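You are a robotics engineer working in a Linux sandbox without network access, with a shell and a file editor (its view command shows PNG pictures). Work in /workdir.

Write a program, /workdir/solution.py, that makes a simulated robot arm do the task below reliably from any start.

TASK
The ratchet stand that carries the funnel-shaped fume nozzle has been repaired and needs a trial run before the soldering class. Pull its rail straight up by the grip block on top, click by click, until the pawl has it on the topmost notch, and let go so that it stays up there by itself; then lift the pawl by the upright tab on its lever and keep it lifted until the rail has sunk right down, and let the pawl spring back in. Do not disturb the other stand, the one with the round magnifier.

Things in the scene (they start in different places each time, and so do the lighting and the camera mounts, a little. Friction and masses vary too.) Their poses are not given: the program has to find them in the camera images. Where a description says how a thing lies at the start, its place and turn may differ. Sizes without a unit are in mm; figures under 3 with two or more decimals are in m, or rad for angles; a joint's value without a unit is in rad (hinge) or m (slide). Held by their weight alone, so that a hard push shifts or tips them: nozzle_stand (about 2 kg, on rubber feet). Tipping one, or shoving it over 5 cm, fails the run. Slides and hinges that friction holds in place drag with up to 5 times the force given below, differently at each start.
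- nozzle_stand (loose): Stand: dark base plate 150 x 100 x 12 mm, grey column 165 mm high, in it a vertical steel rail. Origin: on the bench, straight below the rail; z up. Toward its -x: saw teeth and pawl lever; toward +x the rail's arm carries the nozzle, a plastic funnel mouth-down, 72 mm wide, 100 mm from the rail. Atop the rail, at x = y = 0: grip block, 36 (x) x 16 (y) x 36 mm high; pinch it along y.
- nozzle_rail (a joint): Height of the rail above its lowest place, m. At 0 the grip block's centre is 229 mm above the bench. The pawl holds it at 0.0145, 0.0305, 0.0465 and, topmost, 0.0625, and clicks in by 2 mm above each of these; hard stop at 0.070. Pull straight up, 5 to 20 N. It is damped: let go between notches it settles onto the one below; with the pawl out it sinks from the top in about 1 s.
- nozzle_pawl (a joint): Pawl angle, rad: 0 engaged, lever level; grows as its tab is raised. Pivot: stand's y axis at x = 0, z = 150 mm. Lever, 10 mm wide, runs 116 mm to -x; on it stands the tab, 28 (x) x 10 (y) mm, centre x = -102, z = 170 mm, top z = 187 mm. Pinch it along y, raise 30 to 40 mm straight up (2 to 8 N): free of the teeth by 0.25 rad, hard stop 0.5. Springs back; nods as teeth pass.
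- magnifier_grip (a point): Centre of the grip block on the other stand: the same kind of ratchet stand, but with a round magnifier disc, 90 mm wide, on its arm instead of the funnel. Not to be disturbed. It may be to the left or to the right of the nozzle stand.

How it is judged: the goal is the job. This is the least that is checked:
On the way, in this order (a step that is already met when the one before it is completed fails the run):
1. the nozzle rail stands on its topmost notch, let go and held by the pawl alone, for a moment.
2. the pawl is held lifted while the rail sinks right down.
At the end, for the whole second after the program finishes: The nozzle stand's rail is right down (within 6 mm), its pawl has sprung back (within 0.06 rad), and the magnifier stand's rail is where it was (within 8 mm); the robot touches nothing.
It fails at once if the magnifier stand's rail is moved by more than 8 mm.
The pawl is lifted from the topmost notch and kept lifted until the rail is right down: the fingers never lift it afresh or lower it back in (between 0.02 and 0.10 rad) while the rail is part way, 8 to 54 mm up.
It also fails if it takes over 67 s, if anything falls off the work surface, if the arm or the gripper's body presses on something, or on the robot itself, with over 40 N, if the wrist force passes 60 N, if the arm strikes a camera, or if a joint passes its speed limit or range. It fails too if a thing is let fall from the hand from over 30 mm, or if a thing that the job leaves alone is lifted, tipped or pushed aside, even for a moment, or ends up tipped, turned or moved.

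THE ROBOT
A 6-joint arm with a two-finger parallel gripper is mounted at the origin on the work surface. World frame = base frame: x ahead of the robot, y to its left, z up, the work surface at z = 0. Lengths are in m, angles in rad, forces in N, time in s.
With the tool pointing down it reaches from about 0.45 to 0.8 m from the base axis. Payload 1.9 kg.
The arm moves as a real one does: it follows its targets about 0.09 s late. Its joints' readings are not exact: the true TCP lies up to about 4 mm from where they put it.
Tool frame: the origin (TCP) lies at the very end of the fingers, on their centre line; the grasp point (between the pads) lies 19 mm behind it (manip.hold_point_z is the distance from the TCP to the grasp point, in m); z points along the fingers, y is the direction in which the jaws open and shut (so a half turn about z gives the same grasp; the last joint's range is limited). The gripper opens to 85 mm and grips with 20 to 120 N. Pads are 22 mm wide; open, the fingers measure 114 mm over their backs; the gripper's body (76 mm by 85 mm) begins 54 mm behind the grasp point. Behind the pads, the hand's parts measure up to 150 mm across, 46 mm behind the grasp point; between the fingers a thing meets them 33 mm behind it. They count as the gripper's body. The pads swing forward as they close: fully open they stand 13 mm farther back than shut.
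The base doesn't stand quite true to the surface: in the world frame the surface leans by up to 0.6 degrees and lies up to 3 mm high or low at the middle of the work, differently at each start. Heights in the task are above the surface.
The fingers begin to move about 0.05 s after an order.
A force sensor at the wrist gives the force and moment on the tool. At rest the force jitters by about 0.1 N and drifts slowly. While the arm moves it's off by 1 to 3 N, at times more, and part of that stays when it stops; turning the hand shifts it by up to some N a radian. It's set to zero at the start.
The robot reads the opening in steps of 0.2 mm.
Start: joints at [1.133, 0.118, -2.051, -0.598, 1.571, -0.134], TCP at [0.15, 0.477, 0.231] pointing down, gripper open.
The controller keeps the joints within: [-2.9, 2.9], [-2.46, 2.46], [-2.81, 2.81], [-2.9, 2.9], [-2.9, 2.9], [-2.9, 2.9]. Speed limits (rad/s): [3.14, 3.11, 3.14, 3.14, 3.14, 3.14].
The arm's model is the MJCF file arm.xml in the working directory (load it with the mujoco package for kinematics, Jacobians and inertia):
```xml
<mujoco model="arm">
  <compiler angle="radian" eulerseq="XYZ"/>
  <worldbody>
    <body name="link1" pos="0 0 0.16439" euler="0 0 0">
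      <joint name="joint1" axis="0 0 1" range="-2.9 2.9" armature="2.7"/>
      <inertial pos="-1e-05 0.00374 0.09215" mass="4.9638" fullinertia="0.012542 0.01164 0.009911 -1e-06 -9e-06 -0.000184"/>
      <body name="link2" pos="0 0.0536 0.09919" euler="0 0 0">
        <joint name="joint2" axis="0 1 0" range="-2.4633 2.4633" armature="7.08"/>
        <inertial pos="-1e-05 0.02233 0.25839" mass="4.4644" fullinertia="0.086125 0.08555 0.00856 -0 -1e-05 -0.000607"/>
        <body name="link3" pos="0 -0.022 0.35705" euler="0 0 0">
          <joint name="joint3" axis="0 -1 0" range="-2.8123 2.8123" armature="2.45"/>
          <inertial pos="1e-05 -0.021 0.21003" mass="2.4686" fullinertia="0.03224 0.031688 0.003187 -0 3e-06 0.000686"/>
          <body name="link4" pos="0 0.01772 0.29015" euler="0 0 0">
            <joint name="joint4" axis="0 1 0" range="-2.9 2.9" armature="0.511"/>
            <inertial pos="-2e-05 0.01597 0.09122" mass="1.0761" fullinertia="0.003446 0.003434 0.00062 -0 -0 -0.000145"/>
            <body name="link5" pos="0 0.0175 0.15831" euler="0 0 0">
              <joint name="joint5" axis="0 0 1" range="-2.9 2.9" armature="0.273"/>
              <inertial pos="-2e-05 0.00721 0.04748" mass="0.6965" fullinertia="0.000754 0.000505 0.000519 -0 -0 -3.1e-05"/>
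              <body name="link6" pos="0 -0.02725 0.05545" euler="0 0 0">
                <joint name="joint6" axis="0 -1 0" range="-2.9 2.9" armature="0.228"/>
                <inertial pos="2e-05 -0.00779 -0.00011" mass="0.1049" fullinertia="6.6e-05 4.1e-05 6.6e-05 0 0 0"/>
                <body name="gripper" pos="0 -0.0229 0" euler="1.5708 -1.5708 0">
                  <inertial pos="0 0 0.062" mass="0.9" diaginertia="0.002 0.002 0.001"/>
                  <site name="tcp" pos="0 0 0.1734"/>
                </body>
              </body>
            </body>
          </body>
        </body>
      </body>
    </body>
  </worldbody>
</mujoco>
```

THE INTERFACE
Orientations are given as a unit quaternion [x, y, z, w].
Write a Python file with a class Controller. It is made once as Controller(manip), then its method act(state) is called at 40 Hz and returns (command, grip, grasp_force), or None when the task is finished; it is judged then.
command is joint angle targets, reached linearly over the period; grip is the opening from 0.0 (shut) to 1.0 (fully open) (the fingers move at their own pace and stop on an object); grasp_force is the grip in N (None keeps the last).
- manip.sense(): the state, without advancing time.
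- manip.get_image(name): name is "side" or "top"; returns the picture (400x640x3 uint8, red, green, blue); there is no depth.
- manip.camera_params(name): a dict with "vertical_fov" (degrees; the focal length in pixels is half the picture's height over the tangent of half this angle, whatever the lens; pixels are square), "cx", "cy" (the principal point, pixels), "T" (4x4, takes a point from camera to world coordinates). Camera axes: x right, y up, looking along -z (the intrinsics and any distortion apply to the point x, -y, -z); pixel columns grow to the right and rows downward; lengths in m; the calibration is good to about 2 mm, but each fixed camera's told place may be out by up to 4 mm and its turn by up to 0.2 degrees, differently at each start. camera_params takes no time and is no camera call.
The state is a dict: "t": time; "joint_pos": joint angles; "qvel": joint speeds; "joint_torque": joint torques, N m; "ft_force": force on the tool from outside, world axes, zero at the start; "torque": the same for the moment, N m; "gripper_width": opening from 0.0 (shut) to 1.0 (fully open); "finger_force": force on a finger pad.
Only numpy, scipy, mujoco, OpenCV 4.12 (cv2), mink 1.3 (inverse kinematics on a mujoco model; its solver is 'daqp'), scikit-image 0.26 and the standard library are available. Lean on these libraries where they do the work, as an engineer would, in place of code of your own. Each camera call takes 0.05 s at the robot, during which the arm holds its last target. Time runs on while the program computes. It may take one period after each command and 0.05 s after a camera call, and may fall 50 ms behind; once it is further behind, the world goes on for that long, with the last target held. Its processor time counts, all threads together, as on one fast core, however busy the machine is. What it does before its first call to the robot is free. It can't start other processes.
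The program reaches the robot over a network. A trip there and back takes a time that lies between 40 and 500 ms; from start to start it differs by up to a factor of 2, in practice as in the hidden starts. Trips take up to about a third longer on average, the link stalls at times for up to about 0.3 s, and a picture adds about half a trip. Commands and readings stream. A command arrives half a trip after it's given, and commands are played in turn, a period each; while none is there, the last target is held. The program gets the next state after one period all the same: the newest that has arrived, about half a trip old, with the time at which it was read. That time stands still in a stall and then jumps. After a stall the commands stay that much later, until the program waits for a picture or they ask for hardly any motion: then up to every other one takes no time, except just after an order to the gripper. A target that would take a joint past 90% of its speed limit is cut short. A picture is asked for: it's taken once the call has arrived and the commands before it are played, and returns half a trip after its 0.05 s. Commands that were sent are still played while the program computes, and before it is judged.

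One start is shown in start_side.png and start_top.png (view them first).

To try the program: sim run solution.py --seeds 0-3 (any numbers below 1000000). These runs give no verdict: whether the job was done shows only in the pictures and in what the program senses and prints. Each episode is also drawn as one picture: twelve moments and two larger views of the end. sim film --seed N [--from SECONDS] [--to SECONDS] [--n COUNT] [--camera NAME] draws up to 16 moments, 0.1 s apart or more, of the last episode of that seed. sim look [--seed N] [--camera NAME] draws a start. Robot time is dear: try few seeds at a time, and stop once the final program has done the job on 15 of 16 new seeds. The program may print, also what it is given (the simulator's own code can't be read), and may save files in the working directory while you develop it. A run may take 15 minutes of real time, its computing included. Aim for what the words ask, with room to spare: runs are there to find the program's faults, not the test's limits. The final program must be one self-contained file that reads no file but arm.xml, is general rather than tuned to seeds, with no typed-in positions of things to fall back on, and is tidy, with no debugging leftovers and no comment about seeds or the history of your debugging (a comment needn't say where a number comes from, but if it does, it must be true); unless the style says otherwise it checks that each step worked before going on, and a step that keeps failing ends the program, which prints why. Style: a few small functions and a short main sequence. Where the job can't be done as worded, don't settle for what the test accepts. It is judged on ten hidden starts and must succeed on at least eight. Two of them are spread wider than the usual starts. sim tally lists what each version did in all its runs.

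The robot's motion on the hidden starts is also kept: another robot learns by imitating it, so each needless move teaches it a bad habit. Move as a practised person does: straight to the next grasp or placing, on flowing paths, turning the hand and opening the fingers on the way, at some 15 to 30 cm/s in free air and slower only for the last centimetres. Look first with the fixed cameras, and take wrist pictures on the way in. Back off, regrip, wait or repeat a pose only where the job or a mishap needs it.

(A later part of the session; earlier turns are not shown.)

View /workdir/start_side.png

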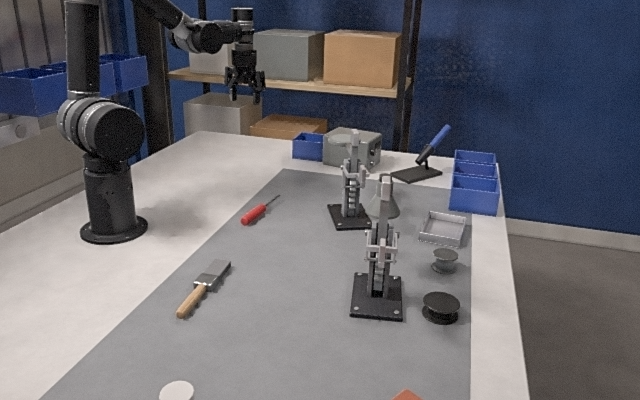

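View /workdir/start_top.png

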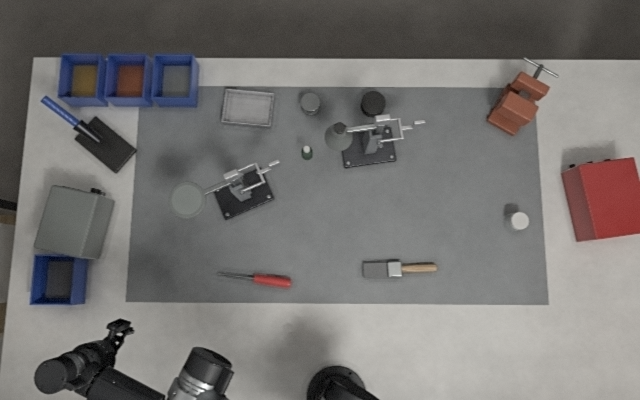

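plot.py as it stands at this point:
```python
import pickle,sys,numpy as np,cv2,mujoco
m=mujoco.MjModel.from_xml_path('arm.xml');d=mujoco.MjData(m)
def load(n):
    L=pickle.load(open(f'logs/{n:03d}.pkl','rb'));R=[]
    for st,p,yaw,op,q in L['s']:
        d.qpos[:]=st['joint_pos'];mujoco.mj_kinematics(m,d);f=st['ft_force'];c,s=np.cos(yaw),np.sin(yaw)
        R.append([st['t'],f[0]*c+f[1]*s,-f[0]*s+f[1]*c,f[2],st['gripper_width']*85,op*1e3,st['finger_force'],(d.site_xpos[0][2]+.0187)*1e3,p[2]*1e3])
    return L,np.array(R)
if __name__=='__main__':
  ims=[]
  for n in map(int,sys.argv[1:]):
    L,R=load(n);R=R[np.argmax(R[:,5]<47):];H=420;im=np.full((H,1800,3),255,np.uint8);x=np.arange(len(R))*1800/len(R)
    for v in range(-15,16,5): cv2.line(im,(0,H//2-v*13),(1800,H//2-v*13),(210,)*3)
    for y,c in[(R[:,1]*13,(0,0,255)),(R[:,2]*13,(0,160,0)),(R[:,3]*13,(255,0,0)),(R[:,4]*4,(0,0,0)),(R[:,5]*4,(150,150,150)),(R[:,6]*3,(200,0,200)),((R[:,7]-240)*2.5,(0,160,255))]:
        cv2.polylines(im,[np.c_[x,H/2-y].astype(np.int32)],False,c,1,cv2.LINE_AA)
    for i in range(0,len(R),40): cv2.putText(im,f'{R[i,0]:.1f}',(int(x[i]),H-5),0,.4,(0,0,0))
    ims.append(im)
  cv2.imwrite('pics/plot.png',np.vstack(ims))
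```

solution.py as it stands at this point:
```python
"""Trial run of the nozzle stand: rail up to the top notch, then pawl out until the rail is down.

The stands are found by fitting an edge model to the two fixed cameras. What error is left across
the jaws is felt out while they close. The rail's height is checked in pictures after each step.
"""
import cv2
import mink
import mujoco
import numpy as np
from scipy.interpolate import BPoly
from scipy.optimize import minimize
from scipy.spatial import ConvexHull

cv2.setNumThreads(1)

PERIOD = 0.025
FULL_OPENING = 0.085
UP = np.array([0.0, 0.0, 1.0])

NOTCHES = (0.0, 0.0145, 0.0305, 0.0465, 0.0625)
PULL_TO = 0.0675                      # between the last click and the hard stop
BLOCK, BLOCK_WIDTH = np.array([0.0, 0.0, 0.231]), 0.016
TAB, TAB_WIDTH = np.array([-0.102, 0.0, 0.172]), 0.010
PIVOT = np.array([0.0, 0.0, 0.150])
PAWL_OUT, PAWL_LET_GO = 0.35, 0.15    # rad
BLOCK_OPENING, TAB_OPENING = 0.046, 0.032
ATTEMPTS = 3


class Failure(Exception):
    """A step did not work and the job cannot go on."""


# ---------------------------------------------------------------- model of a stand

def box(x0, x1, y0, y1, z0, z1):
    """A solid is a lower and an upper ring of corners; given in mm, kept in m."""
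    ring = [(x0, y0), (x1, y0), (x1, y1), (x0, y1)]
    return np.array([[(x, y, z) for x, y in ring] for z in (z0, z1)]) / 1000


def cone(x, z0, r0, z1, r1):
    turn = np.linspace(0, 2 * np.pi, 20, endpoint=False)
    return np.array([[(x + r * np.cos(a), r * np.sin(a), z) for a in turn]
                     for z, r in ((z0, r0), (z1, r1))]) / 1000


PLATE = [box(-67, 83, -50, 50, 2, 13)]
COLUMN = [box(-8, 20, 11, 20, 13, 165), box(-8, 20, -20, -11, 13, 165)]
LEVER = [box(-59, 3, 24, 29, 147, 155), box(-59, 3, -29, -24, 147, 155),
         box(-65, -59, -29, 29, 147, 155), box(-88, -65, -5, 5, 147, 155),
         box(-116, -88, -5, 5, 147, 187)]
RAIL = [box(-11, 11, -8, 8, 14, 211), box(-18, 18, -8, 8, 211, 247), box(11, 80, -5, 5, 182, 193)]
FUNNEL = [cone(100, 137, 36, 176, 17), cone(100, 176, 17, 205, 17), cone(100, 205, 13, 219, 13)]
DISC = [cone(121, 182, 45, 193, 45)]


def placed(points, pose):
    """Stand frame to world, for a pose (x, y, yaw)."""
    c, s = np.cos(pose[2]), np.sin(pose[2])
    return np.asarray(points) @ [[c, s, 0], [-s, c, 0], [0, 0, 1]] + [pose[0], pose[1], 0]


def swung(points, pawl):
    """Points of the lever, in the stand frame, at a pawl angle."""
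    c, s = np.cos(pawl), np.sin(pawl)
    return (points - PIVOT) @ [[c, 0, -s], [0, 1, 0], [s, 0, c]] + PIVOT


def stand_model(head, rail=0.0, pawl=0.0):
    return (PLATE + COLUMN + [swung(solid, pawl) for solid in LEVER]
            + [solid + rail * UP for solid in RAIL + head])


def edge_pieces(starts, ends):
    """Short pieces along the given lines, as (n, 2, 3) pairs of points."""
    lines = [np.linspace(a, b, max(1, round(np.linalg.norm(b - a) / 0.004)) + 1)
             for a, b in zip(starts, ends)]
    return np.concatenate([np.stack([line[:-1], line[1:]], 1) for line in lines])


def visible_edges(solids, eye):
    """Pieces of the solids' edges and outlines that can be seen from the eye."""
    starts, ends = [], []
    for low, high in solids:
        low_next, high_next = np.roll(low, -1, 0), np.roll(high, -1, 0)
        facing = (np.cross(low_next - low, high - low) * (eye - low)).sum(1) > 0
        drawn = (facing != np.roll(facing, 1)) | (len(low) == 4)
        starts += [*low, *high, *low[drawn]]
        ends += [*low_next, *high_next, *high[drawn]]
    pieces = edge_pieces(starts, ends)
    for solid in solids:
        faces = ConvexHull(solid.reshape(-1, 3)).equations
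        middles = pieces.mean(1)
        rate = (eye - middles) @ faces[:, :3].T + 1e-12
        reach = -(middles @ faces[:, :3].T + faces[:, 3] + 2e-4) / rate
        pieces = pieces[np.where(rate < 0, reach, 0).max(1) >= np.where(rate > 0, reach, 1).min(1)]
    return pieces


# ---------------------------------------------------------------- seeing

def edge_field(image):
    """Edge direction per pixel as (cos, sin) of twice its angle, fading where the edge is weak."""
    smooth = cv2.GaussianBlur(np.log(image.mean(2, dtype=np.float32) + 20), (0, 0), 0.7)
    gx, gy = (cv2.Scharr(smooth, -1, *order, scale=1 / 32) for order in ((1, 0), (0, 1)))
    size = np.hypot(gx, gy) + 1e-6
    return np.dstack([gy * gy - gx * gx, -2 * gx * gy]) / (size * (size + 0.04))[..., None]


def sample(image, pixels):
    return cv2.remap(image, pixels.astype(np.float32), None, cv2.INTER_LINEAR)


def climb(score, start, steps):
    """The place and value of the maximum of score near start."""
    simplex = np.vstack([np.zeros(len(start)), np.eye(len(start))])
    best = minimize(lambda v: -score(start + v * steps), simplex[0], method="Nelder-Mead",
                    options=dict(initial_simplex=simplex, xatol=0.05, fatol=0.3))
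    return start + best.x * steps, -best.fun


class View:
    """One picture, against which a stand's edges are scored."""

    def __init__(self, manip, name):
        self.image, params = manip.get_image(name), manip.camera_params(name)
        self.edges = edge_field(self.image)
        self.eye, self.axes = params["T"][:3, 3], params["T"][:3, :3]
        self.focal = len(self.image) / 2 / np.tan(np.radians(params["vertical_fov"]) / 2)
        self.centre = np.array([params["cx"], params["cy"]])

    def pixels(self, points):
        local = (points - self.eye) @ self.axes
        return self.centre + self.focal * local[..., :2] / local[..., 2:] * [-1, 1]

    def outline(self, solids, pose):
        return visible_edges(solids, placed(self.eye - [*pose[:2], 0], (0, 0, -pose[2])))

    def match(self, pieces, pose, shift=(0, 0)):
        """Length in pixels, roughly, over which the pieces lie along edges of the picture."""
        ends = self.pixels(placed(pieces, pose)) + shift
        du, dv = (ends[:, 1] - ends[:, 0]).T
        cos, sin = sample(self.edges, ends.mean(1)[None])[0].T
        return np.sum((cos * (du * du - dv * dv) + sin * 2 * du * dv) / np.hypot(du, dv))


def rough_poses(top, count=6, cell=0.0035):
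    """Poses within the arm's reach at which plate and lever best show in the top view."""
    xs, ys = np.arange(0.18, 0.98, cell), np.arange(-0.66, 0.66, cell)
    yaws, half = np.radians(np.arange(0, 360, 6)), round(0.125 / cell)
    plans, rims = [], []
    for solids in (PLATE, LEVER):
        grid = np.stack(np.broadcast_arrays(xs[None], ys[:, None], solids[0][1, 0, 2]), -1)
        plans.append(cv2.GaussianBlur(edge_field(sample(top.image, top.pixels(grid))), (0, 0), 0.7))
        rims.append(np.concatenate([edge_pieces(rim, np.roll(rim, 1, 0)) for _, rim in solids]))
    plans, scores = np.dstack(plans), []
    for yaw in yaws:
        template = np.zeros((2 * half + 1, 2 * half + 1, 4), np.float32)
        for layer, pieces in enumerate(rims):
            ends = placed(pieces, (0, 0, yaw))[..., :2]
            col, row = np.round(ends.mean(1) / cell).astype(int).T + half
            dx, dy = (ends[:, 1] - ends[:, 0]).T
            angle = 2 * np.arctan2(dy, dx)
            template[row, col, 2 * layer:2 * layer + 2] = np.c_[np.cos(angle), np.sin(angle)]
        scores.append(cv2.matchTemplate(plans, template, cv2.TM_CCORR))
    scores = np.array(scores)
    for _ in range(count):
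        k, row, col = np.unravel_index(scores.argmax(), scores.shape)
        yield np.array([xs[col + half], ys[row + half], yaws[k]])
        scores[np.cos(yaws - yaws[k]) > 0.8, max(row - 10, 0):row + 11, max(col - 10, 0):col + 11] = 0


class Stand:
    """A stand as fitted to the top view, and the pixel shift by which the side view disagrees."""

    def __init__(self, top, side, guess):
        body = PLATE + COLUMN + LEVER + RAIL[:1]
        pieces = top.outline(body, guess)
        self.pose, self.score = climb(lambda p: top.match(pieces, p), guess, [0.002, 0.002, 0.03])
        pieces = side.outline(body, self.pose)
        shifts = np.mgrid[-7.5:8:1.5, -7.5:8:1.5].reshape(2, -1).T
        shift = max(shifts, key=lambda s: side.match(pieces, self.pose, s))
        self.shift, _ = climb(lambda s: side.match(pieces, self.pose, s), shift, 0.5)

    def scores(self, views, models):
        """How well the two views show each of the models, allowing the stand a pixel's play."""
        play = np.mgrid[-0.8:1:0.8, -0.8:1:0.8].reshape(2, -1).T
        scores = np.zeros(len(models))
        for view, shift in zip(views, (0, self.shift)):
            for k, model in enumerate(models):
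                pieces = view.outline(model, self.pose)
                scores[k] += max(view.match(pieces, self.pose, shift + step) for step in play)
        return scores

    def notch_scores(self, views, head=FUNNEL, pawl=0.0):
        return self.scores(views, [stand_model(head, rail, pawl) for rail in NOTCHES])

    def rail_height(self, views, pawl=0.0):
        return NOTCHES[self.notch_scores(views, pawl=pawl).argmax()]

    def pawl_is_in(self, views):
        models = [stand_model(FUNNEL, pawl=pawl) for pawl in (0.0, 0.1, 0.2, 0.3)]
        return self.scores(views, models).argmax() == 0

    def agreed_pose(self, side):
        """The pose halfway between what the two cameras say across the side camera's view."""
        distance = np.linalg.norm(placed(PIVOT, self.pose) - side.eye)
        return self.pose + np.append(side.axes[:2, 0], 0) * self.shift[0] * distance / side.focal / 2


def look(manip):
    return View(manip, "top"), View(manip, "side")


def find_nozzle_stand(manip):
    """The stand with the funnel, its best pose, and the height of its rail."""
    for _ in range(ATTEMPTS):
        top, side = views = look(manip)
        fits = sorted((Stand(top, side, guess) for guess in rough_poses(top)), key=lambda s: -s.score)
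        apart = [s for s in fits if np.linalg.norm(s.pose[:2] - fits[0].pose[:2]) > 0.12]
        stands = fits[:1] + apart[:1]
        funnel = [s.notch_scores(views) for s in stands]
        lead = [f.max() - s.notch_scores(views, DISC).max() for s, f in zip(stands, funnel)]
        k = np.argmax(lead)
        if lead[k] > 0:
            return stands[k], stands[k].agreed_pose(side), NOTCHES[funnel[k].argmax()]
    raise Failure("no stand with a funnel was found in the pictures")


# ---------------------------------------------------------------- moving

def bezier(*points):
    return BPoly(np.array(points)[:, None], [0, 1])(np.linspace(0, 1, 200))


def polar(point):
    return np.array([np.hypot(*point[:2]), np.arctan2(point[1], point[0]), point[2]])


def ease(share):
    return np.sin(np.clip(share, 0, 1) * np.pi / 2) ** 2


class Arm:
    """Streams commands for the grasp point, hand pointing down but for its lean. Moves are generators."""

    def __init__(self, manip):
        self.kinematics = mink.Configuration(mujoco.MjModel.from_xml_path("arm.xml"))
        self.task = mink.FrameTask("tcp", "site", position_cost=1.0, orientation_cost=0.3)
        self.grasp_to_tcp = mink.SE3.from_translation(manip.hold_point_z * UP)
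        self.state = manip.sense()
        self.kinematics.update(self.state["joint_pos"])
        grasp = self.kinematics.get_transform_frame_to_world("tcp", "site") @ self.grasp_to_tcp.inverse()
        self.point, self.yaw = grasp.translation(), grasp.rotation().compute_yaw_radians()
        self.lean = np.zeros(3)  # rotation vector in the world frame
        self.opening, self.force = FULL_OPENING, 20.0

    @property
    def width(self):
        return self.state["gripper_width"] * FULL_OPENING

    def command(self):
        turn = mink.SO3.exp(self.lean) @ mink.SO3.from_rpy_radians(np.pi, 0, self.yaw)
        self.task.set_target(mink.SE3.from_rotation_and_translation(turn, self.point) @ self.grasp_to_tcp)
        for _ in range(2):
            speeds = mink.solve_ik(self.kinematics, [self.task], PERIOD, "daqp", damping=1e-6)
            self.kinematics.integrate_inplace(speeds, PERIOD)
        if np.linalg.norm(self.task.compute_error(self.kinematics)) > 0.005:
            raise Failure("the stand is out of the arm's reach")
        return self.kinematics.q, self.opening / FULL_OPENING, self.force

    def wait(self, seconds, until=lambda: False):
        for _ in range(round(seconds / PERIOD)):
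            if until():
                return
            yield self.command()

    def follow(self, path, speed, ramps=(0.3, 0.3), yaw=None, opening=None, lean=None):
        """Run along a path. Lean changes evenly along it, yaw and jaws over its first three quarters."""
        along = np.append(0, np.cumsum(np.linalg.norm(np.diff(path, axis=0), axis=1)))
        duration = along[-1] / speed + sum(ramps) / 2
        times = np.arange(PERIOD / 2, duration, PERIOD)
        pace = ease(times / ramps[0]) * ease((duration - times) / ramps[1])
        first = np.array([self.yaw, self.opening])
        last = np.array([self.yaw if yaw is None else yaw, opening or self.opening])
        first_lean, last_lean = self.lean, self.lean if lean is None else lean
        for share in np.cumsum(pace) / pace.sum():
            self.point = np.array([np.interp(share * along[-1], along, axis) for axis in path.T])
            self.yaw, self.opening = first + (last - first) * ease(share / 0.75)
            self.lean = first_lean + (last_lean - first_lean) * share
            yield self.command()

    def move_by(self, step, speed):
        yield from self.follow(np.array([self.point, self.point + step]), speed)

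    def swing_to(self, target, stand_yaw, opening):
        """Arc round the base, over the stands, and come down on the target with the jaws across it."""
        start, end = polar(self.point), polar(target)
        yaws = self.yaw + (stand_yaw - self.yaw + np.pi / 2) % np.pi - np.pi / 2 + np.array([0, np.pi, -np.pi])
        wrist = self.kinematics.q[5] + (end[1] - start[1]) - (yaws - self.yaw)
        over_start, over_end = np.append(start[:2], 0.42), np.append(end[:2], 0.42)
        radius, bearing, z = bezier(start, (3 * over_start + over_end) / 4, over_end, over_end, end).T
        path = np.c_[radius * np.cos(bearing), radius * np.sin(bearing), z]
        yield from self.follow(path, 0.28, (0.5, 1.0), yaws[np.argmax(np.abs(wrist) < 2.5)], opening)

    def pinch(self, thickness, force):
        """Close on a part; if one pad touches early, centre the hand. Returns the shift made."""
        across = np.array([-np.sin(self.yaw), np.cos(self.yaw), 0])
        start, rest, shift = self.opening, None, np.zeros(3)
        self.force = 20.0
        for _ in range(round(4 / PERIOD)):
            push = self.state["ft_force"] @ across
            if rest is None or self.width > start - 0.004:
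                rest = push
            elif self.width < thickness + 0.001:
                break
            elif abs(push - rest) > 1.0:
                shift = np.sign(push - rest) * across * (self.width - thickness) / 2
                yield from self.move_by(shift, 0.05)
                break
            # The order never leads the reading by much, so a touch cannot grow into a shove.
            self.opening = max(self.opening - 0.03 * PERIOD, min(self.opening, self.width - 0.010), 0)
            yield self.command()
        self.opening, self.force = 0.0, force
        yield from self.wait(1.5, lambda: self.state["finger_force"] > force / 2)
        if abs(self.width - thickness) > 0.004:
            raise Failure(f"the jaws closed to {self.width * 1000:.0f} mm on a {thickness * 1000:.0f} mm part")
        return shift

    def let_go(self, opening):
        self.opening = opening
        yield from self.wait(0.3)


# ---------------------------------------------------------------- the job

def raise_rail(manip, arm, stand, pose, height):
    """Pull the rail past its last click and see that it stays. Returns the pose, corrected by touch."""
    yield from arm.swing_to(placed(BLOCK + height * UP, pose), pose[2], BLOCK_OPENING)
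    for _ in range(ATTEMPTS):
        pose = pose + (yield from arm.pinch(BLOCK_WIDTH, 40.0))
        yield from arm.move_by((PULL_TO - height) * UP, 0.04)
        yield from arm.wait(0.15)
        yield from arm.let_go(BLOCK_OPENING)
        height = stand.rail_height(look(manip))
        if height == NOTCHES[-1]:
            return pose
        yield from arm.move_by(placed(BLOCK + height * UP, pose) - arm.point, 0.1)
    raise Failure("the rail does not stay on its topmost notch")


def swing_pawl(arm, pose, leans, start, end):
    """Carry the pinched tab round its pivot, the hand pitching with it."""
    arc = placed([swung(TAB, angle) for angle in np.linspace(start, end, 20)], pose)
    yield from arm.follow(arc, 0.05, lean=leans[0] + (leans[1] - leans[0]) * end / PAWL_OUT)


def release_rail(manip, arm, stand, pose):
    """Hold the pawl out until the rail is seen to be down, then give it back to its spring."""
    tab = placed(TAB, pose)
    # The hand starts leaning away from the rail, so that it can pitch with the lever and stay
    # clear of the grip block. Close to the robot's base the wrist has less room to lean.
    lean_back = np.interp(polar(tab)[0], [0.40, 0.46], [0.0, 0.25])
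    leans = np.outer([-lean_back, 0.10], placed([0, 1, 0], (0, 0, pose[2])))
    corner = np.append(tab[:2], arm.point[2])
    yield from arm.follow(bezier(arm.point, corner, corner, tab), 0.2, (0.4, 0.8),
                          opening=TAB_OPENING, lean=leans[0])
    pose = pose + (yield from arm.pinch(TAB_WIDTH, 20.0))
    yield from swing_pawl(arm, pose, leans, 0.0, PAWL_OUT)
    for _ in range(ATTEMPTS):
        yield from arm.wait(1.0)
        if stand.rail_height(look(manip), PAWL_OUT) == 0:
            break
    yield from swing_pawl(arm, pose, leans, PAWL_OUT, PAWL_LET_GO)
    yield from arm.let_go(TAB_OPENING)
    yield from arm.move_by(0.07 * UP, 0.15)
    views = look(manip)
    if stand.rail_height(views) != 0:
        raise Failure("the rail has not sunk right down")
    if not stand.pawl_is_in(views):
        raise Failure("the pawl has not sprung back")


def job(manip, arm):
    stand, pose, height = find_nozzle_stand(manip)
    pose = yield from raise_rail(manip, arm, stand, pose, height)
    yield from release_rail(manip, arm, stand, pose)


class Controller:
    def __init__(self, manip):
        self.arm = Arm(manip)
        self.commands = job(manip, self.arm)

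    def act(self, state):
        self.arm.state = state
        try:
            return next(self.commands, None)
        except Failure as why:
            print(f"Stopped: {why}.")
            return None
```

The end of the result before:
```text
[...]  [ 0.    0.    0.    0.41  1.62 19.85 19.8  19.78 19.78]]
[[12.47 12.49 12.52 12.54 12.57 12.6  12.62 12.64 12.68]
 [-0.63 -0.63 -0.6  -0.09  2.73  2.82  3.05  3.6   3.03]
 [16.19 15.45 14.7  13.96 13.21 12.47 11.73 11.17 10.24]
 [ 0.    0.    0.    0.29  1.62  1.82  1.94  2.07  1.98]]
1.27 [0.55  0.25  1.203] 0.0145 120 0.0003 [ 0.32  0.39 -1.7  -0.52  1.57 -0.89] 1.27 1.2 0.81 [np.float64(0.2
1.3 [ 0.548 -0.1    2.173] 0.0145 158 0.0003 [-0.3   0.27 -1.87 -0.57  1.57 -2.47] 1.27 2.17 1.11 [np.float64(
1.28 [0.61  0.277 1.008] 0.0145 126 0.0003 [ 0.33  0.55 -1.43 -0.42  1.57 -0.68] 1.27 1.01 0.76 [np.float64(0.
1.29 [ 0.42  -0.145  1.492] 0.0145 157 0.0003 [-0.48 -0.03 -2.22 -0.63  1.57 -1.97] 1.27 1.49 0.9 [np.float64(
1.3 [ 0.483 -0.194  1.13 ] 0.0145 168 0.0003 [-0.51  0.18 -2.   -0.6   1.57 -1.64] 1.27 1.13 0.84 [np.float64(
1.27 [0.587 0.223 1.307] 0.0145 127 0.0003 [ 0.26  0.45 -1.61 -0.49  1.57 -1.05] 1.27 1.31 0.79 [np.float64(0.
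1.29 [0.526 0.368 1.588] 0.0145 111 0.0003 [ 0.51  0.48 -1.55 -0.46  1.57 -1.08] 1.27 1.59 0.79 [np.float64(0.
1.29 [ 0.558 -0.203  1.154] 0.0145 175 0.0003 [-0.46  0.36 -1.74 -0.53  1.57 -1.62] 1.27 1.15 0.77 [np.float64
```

```bash
cd /workdir; python - <<'E'
s=open('solution.py').read()
s=s.replace('''elif abs(push - rest) > 1.0:''','''elif self.state["finger_force"] > 0.1 and abs(push - rest) > 0.5:''')
open('solution.py','w').write(s)
E
cat solution.py devtail.py > dev.py; sim run dev.py --seeds 1-3; python plot.py 2 3 4
```

View /workdir/pics/plot.png

```text
seed 1: ran (19.11 s, 1.78 s of it while the program computed)
  peaks (forces smoothed over 0.04 s; joint_speed as a share of its limit): {'wrist_N': 12.37, 'joint_speed': 0.35}
  printed:
      sc 0 14 [0.554 0.32  1.206] [2.  2.8] 351 [  0.  -1. -31. -56. -59.] 750
      sc 0 14 [ 0.546 -0.101  2.173] [1.4 4.1] 330 [ -94.    0.  -45.  -91. -131.] 1045
      sc 0 12 [0.554 0.32  1.206] [2.  2.8] 351 [   0.  -62.  -75. -134. -169.] 849
      sc 0 12 [ 0.546 -0.101  2.173] [1.4 4.1] 330 [-87.   0. -37. -75. -94.] 966
      pinch 5.63 7.23 [-0.5 -0.3  0. ] 15.4 45.2
      sc 305 14 [ 0.546 -0.101  2.173] [1.4 4.1] 330 [-193. -157. -129.  -87.    0.] 788
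      pinch 11.52 12.64 [-1.7 -1.2  0. ] 9.7 21.9
      sc 496 14 [ 0.546 -0.101  2.173] [1.4 4.1] 330 [   0.  -10.  -66. -106. -146.] 811
      sc 568 14 [ 0.546 -0.101  2.173] [1.4 4.1] 330 [   0. -102. -158. -189. -224.] 1032
      sc 568 14 [ 0.546 -0.101  2.173] [1.4 4.1] 330 [   0.  -20.  -40. -106.] 1032
    log 4
seed 2: ran (17.42 s, 1.75 s of it while the program computed)
  peaks (forces smoothed over 0.04 s; joint_speed as a share of its limit): {'wrist_N': 16.91, 'joint_speed': 0.31}
  printed:
      sc 0 14 [ 0.555 -0.128  1.153] [-1.5  1.9] 357 [   0.  -69. -139.  -91. -155.] 1035
      sc 0 14 [0.551 0.25  1.203] [-1.1  0.9] 349 [-116.    0. -144. -203. -249.] 797
      sc 0 12 [ 0.555 -0.128  1.153] [-1.5  1.9] 357 [   0. -164. -184. -153. -228.] 1129
      sc 0 12 [0.551 0.25  1.203] [-1.1  0.9] 349 [-42.   0. -38. -44. -55.] 626
      pinch 4.52 5.89 [-1.9  0.7  0. ] 15.6 20.2
      sc 258 14 [0.551 0.25  1.203] [-1.1  0.9] 349 [-179. -161. -146. -104.    0.] 569
      pinch 10.11 11.11 [0. 0. 0.] 9.7 21.8
      sc 444 14 [0.551 0.25  1.203] [-1.1  0.9] 349 [   0.  -70. -167. -197. -185.] 520
      sc 516 14 [0.551 0.25  1.203] [-1.1  0.9] 349 [   0.  -88. -191. -228. -231.] 645
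      sc 516 14 [0.551 0.25  1.203] [-1.1  0.9] 349 [  0.  -7. -71. -93.] 645
    log 2
seed 3: ran (19.19 s, 1.78 s of it while the program computed)
  peaks (forces smoothed over 0.04 s; joint_speed as a share of its limit): {'wrist_N': 12.45, 'joint_speed': 0.28}
  printed:
      sc 0 14 [0.476 0.264 1.09 ] [1.3 3. ] 440 [  0.  -9. -53. -47. -57.] 892
      sc 0 14 [ 0.419 -0.145  1.492] [1.6 3.4] 294 [-111.    0. -134. -173. -187.] 1093
      sc 0 12 [0.476 0.264 1.09 ] [1.3 3. ] 440 [   0.  -61.  -80. -125. -159.] 995
      sc 0 12 [ 0.419 -0.145  1.492] [1.6 3.4] 294 [-46.   0. -39. -55. -96.] 939
      pinch 5.62 7.08 [-1.8  0.1  0. ] 15.6 20.4
      sc 298 14 [ 0.419 -0.145  1.492] [1.6 3.4] 294 [-240. -171. -151.  -87.    0.] 834
      pinch 11.37 12.61 [-1.1  0.1  0. ] 9.7 21.2
      sc 493 14 [ 0.419 -0.145  1.492] [1.6 3.4] 294 [   0.  -74. -148. -167. -207.] 981
      sc 565 14 [ 0.419 -0.145  1.492] [1.6 3.4] 294 [   0.  -78. -143. -154. -162.] 1019
      sc 565 14 [ 0.419 -0.145  1.492] [1.6 3.4] 294 [   0.  -60. -113. -147.] 1019
    log 3
seed 1 drawn, picture: /workdir/pics/film_13_1.png
seed 2 drawn, picture: /workdir/pics/film_13_2.png
seed 3 drawn, picture: /workdir/pics/film_13_3.png
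3 run
```

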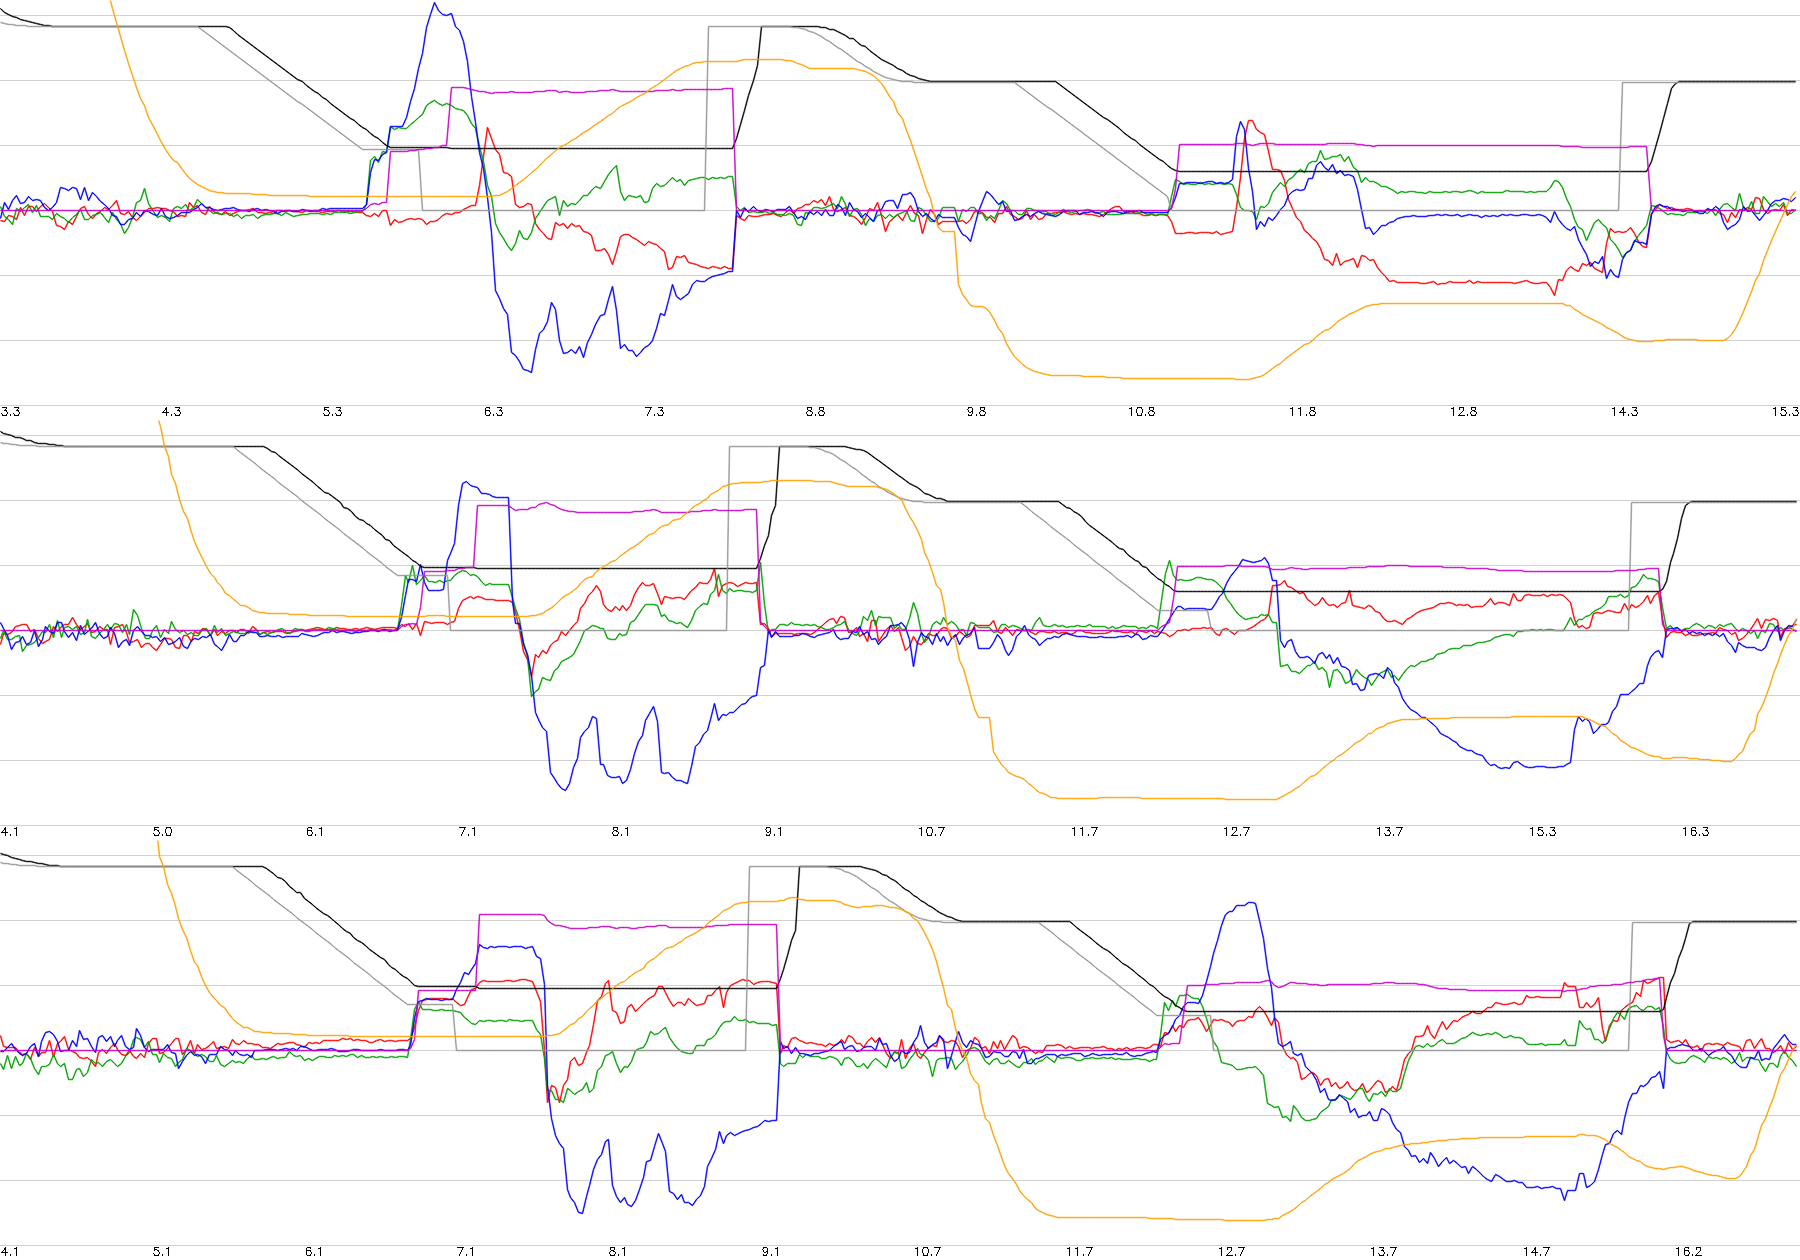

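```bash
cd /workdir; cat > t5.py <<'E'
import sys,pickle,numpy as np,mujoco
from plot import load,m,d
from scipy.spatial.transform import Rotation as Ro
np.set_printoptions(suppress=True,linewidth=200)
def fk(q):
    d.qpos[:]=q;mujoco.mj_kinematics(m,d);R=d.site_xmat[0].reshape(3,3).copy();return d.site_xpos[0]-R[:,2]*.0187,R
for n in map(int,sys.argv[1:]):
    L,R=load(n);print(n)
    for i in range(np.argmax(R[:,5]<46.1)+30,len(R),8):
        st,p,yaw,op,q=L['s'][i];a,Ra=fk(st['joint_pos']);b,Rb=fk(q);Z=Ro.from_euler('z',yaw).as_matrix()
        print(i,round(st['t'],2),'z',round(p[2]*1e3,1),'e',((a-b)@Z*1e3).round(1),(Ro.from_matrix(Ra@Rb.T).as_rotvec()@Z*1e3).round(),'F',R[i,1:4].round(1),'M',(st['torque']@Z).round(2),R[i,4].round(1))
E
python t5.py 4 2
```

```text
4
133 5.0 z 288.9 e [ 9.5 -9.2 60.6] [-7.  9. -0.] F [-0.3  0.8  1.2] M [ 0.04  0.05 -0.01] 46.0
141 5.2 z 260.1 e [ 0.7 -1.4 42.4] [-4.  6. -1.] F [ 0.5 -0.7 -0.2] M [ 0.01  0.01 -0.02] 46.0
149 5.4 z 247.6 e [-0.2 -0.9 21.9] [-4.  4.  0.] F [ 0.1 -0.3 -0.5] M [-0.01 -0.01 -0.01] 46.0
157 5.61 z 245.5 e [-0.3 -1.   7. ] [-3.  4.  1.] F [ 0.8 -0.8 -0.5] M [ 0.01 -0.   -0.01] 46.0
165 5.79 z 245.5 e [-0.1 -0.4  1.6] [-1.  2.  0.] F [ 0.2 -0.7 -0. ] M [ 0.    0.01 -0.01] 46.0
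173 6.01 z 245.5 e [-0.2 -0.1  0.8] [-1.  1. -0.] F [ 0.6 -0.4  0.1] M [-0.01 -0.02 -0.  ] 40.2
181 6.2 z 245.5 e [-0.1 -0.   0.3] [-0.  0. -0.] F [ 0.7 -0.5  0. ] M [ 0.    0.01 -0.  ] 34.2
189 6.41 z 245.5 e [-0.  -0.   0.1] [-0.  0. -0.] F [ 0.8 -0.4  0. ] M [ 0.01 -0.01  0.  ] 28.1
197 6.59 z 245.5 e [-0.  0.  0.] [-0.  0. -0.] F [ 0.7 -0.6 -0.1] M [ 0.01  0.02 -0.  ] 22.5
205 6.81 z 245.5 e [-0.1  0.1  0. ] [ 0.  0. -0.] F [1.8 3.1 2.4] M [ 0.84 -0.16 -0.06] 16.2
213 7.0 z 245.5 e [-0.2 -0.3  0. ] [ 0.  0. -1.] F [3.9 3.1 3.9] M [ 1.08 -0.53 -0.24] 15.8
221 7.2 z 245.5 e [-0.2 -0.2 -0.1] [-0.  0. -1.] F [4.7 1.9 6.6] M [ 0.84 -0.66 -0.24] 15.8
229 7.38 z 247.8 e [-0.2 -0.2 -2.4] [-0.  0. -1.] F [5.3 2.2 7.9] M [ 1.09 -0.8  -0.4 ] 15.4
237 7.61 z 255.5 e [ -0.2  -0.2 -10.1] [-0.  0. -1.] F [4.5 1.6 7.2] M [ 0.94 -0.66 -0.38] 15.4
245 7.8 z 263.5 e [  1.    0.9 -14.7] [ 5. -6.  0.] F [ -2.3  -3.  -10.7] M [-0.77  0.92 -0.03] 15.4
253 8.01 z 271.5 e [  0.8   0.6 -11.7] [ 3. -4.  0.] F [ 3.8 -1.6 -8.5] M [-0.02 -0.27  0.04] 15.4
261 8.2 z 279.5 e [  0.6   0.5 -10.9] [ 2. -3.  0.] F [  3.2  -1.4 -11.9] M [ 0.18 -0.23 -0.01] 15.4
269 8.41 z 287.5 e [ 0.1  0.2 -9.4] [ 0. -0.  0.] F [ 4.8  1.2 -6.4] M [ 0.93 -0.83 -0.05] 15.4
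277 8.6 z 295.4 e [  0.2   0.3 -10. ] [ 1. -1.  0.] F [  3.9  -0.2 -11.7] M [ 0.45 -0.47 -0.06] 15.4
285 8.8 z 298.5 e [-0.2 -0.  -4.2] [-0.  1.  0.] F [ 4.9  1.7 -6.3] M [ 1.02 -0.94 -0.12] 15.4
293 8.99 z 298.5 e [-0.3 -0.1  0.8] [-1.  2.  0.] F [ 5.3  2.1 -6.1] M [ 1.18 -1.03 -0.12] 15.4
301 9.21 z 298.5 e [-0.4 -0.2  1.2] [-2.  2.  0.] F [-0.3 -1.1  0.7] M [-0.01  0.04 -0.01] 17.9
309 9.98 z 298.5 e [ 1.6 -0.1  1.3] [-2.  4. -0.] F [ 0.6 -0.5 -0.4] M [ 0.01  0.   -0.  ] 46.0
317 10.18 z 298.4 e [25.1  0.1  0.6] [-1. 32. -1.] F [ 0.8 -1.2  0.7] M [-0.01 -0.03 -0.01] 46.0
325 10.38 z 295.5 e [47.8  0.3  2. ] [ 2. 55.  0.] F [ 1.  -0.9  0.3] M [-0.01 -0.04 -0.  ] 45.2
333 10.58 z 272.4 e [39.1  0.2 23.6] [ 2. 59. -1.] F [ 0.8 -1.4 -0.1] M [ 0.    0.05 -0.02] 40.9
341 10.78 z 233.3 e [ 9.7 -0.  46.6] [ 0. 61. -2.] F [ 0.3 -2.   0.5] M [-0.01  0.14 -0.02] 35.5
349 10.99 z 199.2 e [ 0.9  0.3 40.5] [ 3. 48. -2.] F [-0.6 -0.9  0.6] M [ 0.    0.14 -0.02] 32.2
357 11.18 z 178.8 e [ 0.2  0.1 26.4] [ 2. 31. -1.] F [ 0.6 -0.7 -0.1] M [-0.    0.15 -0.01] 32.0
365 11.38 z 172.3 e [0.2 0.1 9. ] [ 1. 10. -0.] F [ 0.3 -1.   0. ] M [ 0.    0.17 -0.01] 32.0
373 11.58 z 172.0 e [0.  0.  0.9] [ 0.  1. -0.] F [ 0.4 -1.  -0.4] M [ 0.    0.18 -0.02] 32.0
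381 11.78 z 172.0 e [-0.1 -0.1  0.4] [-0.  1.  0.] F [ 0.2 -0.7 -0.5] M [ 0.01  0.18 -0.01] 29.2
389 11.99 z 172.0 e [-0.1 -0.1  0.5] [-0.  1.  0.] F [-0.  -0.7 -0.3] M [-0.01  0.18 -0.01] 23.1
397 12.18 z 172.0 e [ 0.1 -0.   0.2] [-0.  0.  0.] F [ 0.1 -0.7 -0.2] M [ 0.01  0.18 -0.01] 17.3
405 12.39 z 172.0 e [-0.1 -0.  -0.2] [ 0. -0. -1.] F [1.4 3.4 2.3] M [ 0.77 -0.23  0.16] 11.2
413 12.58 z 172.0 e [-0.2 -1.3 -0.3] [ 0. -1. -1.] F [1.4 2.4 5.3] M [ 0.91 -0.34  0.19] 9.7
421 12.79 z 174.0 e [-0.8 -1.  -2.7] [ -1. -20.   0.] F [ 2.2 -1.5 11.1] M [ 0.23 -0.84 -0.06] 9.7
429 12.99 z 182.8 e [ -3.3  -0.8 -11.3] [ -5. -99.   0.] F [ 2.5 -4.1  6.3] M [-0.01 -0.98 -0.18] 9.7
437 13.18 z 192.2 e [ -5.9   1.8 -14.9] [  -3. -123.   -4.] F [-1.  -4.6 -0.4] M [-0.44  0.18 -0.32] 9.7
445 13.38 z 201.1 e [ -7.1   2.3 -14.3] [  -2. -122.   -3.] F [-2.2 -4.3 -3.8] M [-0.5   0.78 -0.27] 9.7
453 13.59 z 205.6 e [ -5.2   2.7 -10. ] [ -0. -73.  -3.] F [-3.  -2.9 -5.2] M [-0.35  0.79 -0.21] 9.7
461 13.78 z 205.6 e [-1.4  2.9 -4.9] [  2. -14.  -3.] F [-3.1 -2.9 -4.9] M [-0.16  0.8  -0.21] 9.7
469 13.98 z 205.6 e [-0.5  1.9 -3. ] [ 3. -6. -2.] F [ 1.   0.3 -8.7] M [ 0.48  0.15 -0.2 ] 9.7
477 14.19 z 205.6 e [ 0.3  0.7 -1.6] [ 2. -3. -0.] F [ 1.9  0.5 -8.7] M [ 0.58 -0.15 -0.12] 9.7
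485 14.39 z 205.6 e [ 0.5  0.2 -0.9] [ 1. -2.  0.] F [ 2.8  1.1 -9.5] M [ 0.63 -0.26 -0.09] 9.7
493 14.58 z 205.6 e [ 0.5  0.  -0.7] [ 1. -2.  1.] F [  3.6   1.2 -10.1] M [ 0.64 -0.38 -0.07] 9.7
501 15.38 z 204.5 e [ 1.2 -0.1  0.8] [ 0. 12.  0.] F [  4.    0.5 -10.6] M [ 0.48 -0.54 -0.03] 9.7
509 15.53 z 196.9 e [ 5.3 -0.2  8.5] [ 0. 95.  0.] F [  4.9   0.4 -10.8] M [ 0.47 -0.65 -0.04] 9.7
517 15.77 z 188.7 e [ 6.8 -2.7 15.9] [ -2. 133.   3.] F [ 1.7  0.5 -8. ] M [0.63 0.13 0.1 ] 9.7
525 15.97 z 187.0 e [ 2.5 -2.9  9.4] [-2. 58.  3.] F [ 3.7  3.4 -3.4] M [ 1.11 -0.74  0.11] 9.7
533 16.18 z 187.0 e [ 0.1 -3.2  5.3] [-3. 14.  3.] F [ 5.6  1.7 -3. ] M [ 0.6  -0.86  0.02] 10.2
541 16.37 z 189.4 e [-0.4 -2.8  2.4] [-5. 11.  2.] F [ 0.2 -0.4 -0. ] M [ 0.02  0.07 -0.  ] 32.0
549 16.57 z 213.2 e [ -0.3  -0.9 -24.2] [-1.  3.  1.] F [ 0.3 -0.5  0.2] M [-0.01  0.08  0.  ] 32.0
557 16.77 z 243.0 e [  1.    0.6 -42.8] [ 5. -7. -0.] F [ 0.1 -0.7 -0.6] M [ 0.01  0.08 -0.02] 32.0
565 16.97 z 256.9 e [  0.1   0.1 -24.5] [ 2. -3. -0.] F [-0.2 -0.   1.2] M [ 0.01  0.07 -0.  ] 32.0
2
105 4.15 z 255.1 e [ 0.8  1.  29.6] [-3. -2.  1.] F [-0.5  0.7 -0.5] M [0.01 0.   0.  ] 46.0
113 4.35 z 246.3 e [ 0.9  0.8 13.3] [-3. -2.  1.] F [-0.1  0.1 -0.5] M [-0.    0.01 -0.  ] 46.0
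121 4.54 z 245.5 e [0.6 0.4 3.2] [-2. -1.  1.] F [-0.4  0.2  0.2] M [-0.01  0.   -0.  ] 46.0
129 4.75 z 245.5 e [ 0.2 -0.1  1.1] [-1. -1.  0.] F [-0.1 -0.3  0. ] M [-0.    0.    0.01] 43.9
137 4.95 z 245.5 e [ 0.1 -0.1  0.5] [-1. -0. -0.] F [-0.2 -0.3 -0. ] M [-0.   -0.01 -0.  ] 38.0
145 5.14 z 245.5 e [ 0.  -0.   0.2] [-0. -0. -0.] F [-0.2 -0.4  0.1] M [ 0.01  0.   -0.01] 32.0
153 5.35 z 245.5 e [-0. -0.  0.] [-0. -0. -0.] F [-0.1 -0.2  0.1] M [ 0.    0.01 -0.01] 25.9
161 5.54 z 245.5 e [ 0. -0.  0.] [ 0. -0. -0.] F [-0.4  0.4  0.4] M [ 0.09  0.04 -0.01] 20.1
169 5.75 z 245.5 e [ 0.1 -1.6  0.1] [ 0. -0.  0.] F [-0.9  6.3  6.4] M [ 1.58  0.16 -0.09] 15.6
177 5.95 z 245.6 e [ 0.1 -1.8 -0.4] [-0. -1.  0.] F [-0.9  8.2 15.1] M [ 1.87  0.25 -0.08] 15.6
185 6.15 z 250.5 e [ 0.  -1.7 -5.2] [-1. -1.  0.] F [ 0.   7.6 13. ] M [ 1.77  0.15 -0.09] 15.4
193 6.35 z 258.5 e [ -1.1  -0.4 -12.7] [4. 2. 0.] F [ 4.6 -1.  -6.2] M [-1.04 -1.17  0.16] 15.4
201 6.55 z 266.5 e [ -1.7   0.2 -13. ] [ 7.  5. -1.] F [  0.5  -2.2 -12.3] M [-1.15 -0.59 -0.04] 15.4
209 6.75 z 274.5 e [-1.3 -0.4 -9.6] [ 2.  2. -1.] F [ -1.2  -0.4 -10.1] M [ 0.    0.31 -0.01] 15.4
217 6.95 z 282.5 e [-1.3 -0.5 -9.4] [ 2.  2. -2.] F [-2.   1.5 -9.6] M [0.2  0.45 0.03] 15.4
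225 7.15 z 290.5 e [-0.6 -0.3 -8.4] [ 0.  1. -1.] F [ -1.9   0.7 -10.4] M [0.12 0.56 0.01] 15.4
233 7.35 z 297.4 e [-0.3 -0.1 -7.4] [ 0.  1. -0.] F [-2.6  2.  -9.1] M [ 0.17  0.82 -0.01] 15.4
241 7.54 z 298.5 e [ 0.  -0.3 -0.6] [-2. -1. -0.] F [-4.1  2.3 -6.4] M [ 0.5   1.09 -0.  ] 15.4
249 7.74 z 298.5 e [ 0.  -0.3  0.8] [-2. -1. -0.] F [-4.5  2.5 -5. ] M [ 0.51  1.15 -0.02] 15.4
257 7.95 z 298.5 e [ 0.4 -0.7  1.8] [-3. -2. -0.] F [-0.5 -0.1  0.3] M [ 0.01 -0.01 -0.  ] 32.4
265 8.66 z 298.5 e [ 7.6 -0.5  1.5] [-3.  7. -0.] F [-0.2 -0.4  0. ] M [-0.   -0.   -0.01] 46.0
273 8.86 z 298.0 e [34.5  2.7 -1.6] [ 4. 42.  6.] F [ 0.6  0.2 -0.1] M [-0.   -0.07 -0.  ] 45.8
281 9.06 z 290.9 e [41.4  2.8  5.6] [ 4. 51.  6.] F [-0.4 -0.5  0.6] M [-0.    0.02  0.01] 43.0
289 9.26 z 257.9 e [22.1  2.2 32.6] [ 1. 49.  5.] F [-0.4 -0.3  0.1] M [-0.   0.1  0. ] 37.6
297 9.46 z 219.3 e [ 5.2  1.8 43.6] [-5. 46.  3.] F [-0.2 -0.9  0.9] M [ 0.01  0.12 -0.  ] 33.3
305 9.62 z 189.7 e [ 2.4  2.1 41.1] [-2. 46.  4.] F [-0.9  0.2 -0.6] M [-0.    0.15 -0.  ] 32.0
313 9.86 z 175.0 e [ 1.2  2.5 26. ] [ 3. 34.  3.] F [-0.1 -0.3 -0.1] M [0.01 0.15 0.01] 32.0
321 10.06 z 172.0 e [ 1.7  1.5 11.2] [-2. 11.  3.] F [-0.4 -0.1 -0. ] M [ 0.    0.19 -0.01] 32.0
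329 10.26 z 172.0 e [1.2 1.  1.9] [-1.  1.  2.] F [-0.6 -0.1 -0.3] M [-0.    0.18 -0.  ] 32.0
337 10.46 z 172.0 e [0.5 0.1 1.1] [-2. -1.  1.] F [-0.3 -0.1 -0.1] M [ 0.    0.18 -0.  ] 28.5
345 10.65 z 172.0 e [ 0.2 -0.1  0.6] [-1. -0.  0.] F [-0.1 -0.3 -0.2] M [-0.01  0.18  0.01] 22.5
353 10.86 z 172.0 e [-0.  0.  0.] [ 0.  0. -0.] F [-0.3 -0.2 -0. ] M [-0.    0.17  0.  ] 16.4
361 11.06 z 172.0 e [-0.  0. -0.] [0. 0. 0.] F [-0.9  1.   0.2] M [0.21 0.24 0.05] 10.4
369 11.26 z 174.0 e [-0.5  0.1 -2.1] [  0. -20.  -0.] F [-1.8  2.   2.1] M [0.22 0.27 0.04] 9.7
377 11.46 z 182.8 e [ -3.1   0.2 -11.1] [   1. -107.   -0.] F [0.2 1.2 5.6] M [-0.05 -0.36 -0.03] 9.7
385 11.66 z 192.2 e [ -6.7   0.2 -17. ] [   7. -137.   -2.] F [ 4.5  0.5 -0.6] M [-0.37 -1.04  0.02] 9.7
393 11.86 z 201.1 e [ -8.4  -0.  -16.2] [   6. -136.   -3.] F [-0.9  3.1  1.5] M [ 0.22 -0.17  0.1 ] 9.7
401 12.05 z 205.6 e [ -7.6  -0.3 -12.2] [  6. -93.  -3.] F [-4.3  4.1  3.5] M [0.55 0.33 0.11] 9.7
409 12.26 z 205.6 e [-3.4 -0.7 -4.3] [  5. -11.  -3.] F [-3.6  2.5 -1.4] M [0.28 0.57 0.09] 9.7
417 12.46 z 205.6 e [-2.7 -0.4 -3.1] [ 5.  3. -2.] F [-5.5  1.3 -0.6] M [0.01 0.93 0.09] 9.7
425 12.66 z 205.6 e [-2.7 -0.4 -3.1] [ 5.  3. -3.] F [-5.6  1.4 -0.4] M [-0.01  0.92  0.1 ] 9.7
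433 12.86 z 205.6 e [-2.7 -0.4 -3.1] [ 5.  3. -3.] F [-5.6  1.4 -0.5] M [-0.01  0.92  0.1 ] 9.7
441 13.06 z 205.6 e [-2.7 -0.4 -3.1] [ 5.  3. -3.] F [-5.6  1.4 -0.4] M [0.   0.91 0.11] 9.7
449 13.78 z 204.5 e [-2.  -0.4 -2. ] [ 5. 16. -2.] F [-5.5  1.3 -0.4] M [-0.01  0.92  0.1 ] 9.7
457 13.97 z 196.9 e [ 2.9 -0.5  5.7] [ 2. 91. -2.] F [-5.4  2.2 -0.7] M [0.29 1.07 0.1 ] 9.7
465 14.18 z 188.7 e [3.9 0.2 7.7] [ 0. 96.  0.] F [-4.  -1.6 -4.3] M [-0.36  1.04 -0.07] 9.7
473 14.38 z 187.0 e [0.6 0.3 2.4] [-1. 26. -0.] F [-1.7 -3.7 -3.8] M [-0.69  0.44 -0.09] 9.7
481 14.57 z 187.0 e [0.4 0.1 0.6] [-1.  1.  0.] F [0.1 0.3 0.3] M [-0.01  0.08  0.  ] 15.6
489 14.78 z 189.4 e [ 0.8 -0.1 -1.4] [-2. -1.  1.] F [ 0.1 -0.2 -0. ] M [-0.    0.06  0.01] 32.0
497 14.97 z 213.2 e [  0.2   0.5 -25.6] [1. 1. 1.] F [-0.3  0.   0. ] M [-0.02  0.06  0.  ] 32.0
505 15.18 z 243.0 e [ -0.8   1.7 -35.5] [7. 4. 0.] F [ 0.1  0.6 -0. ] M [-0.01  0.06 -0.01] 32.0
513 15.38 z 256.9 e [ -0.4   1.  -18.2] [4. 2. 0.] F [0.4 0.6 0.9] M [0.   0.07 0.01] 32.0
```

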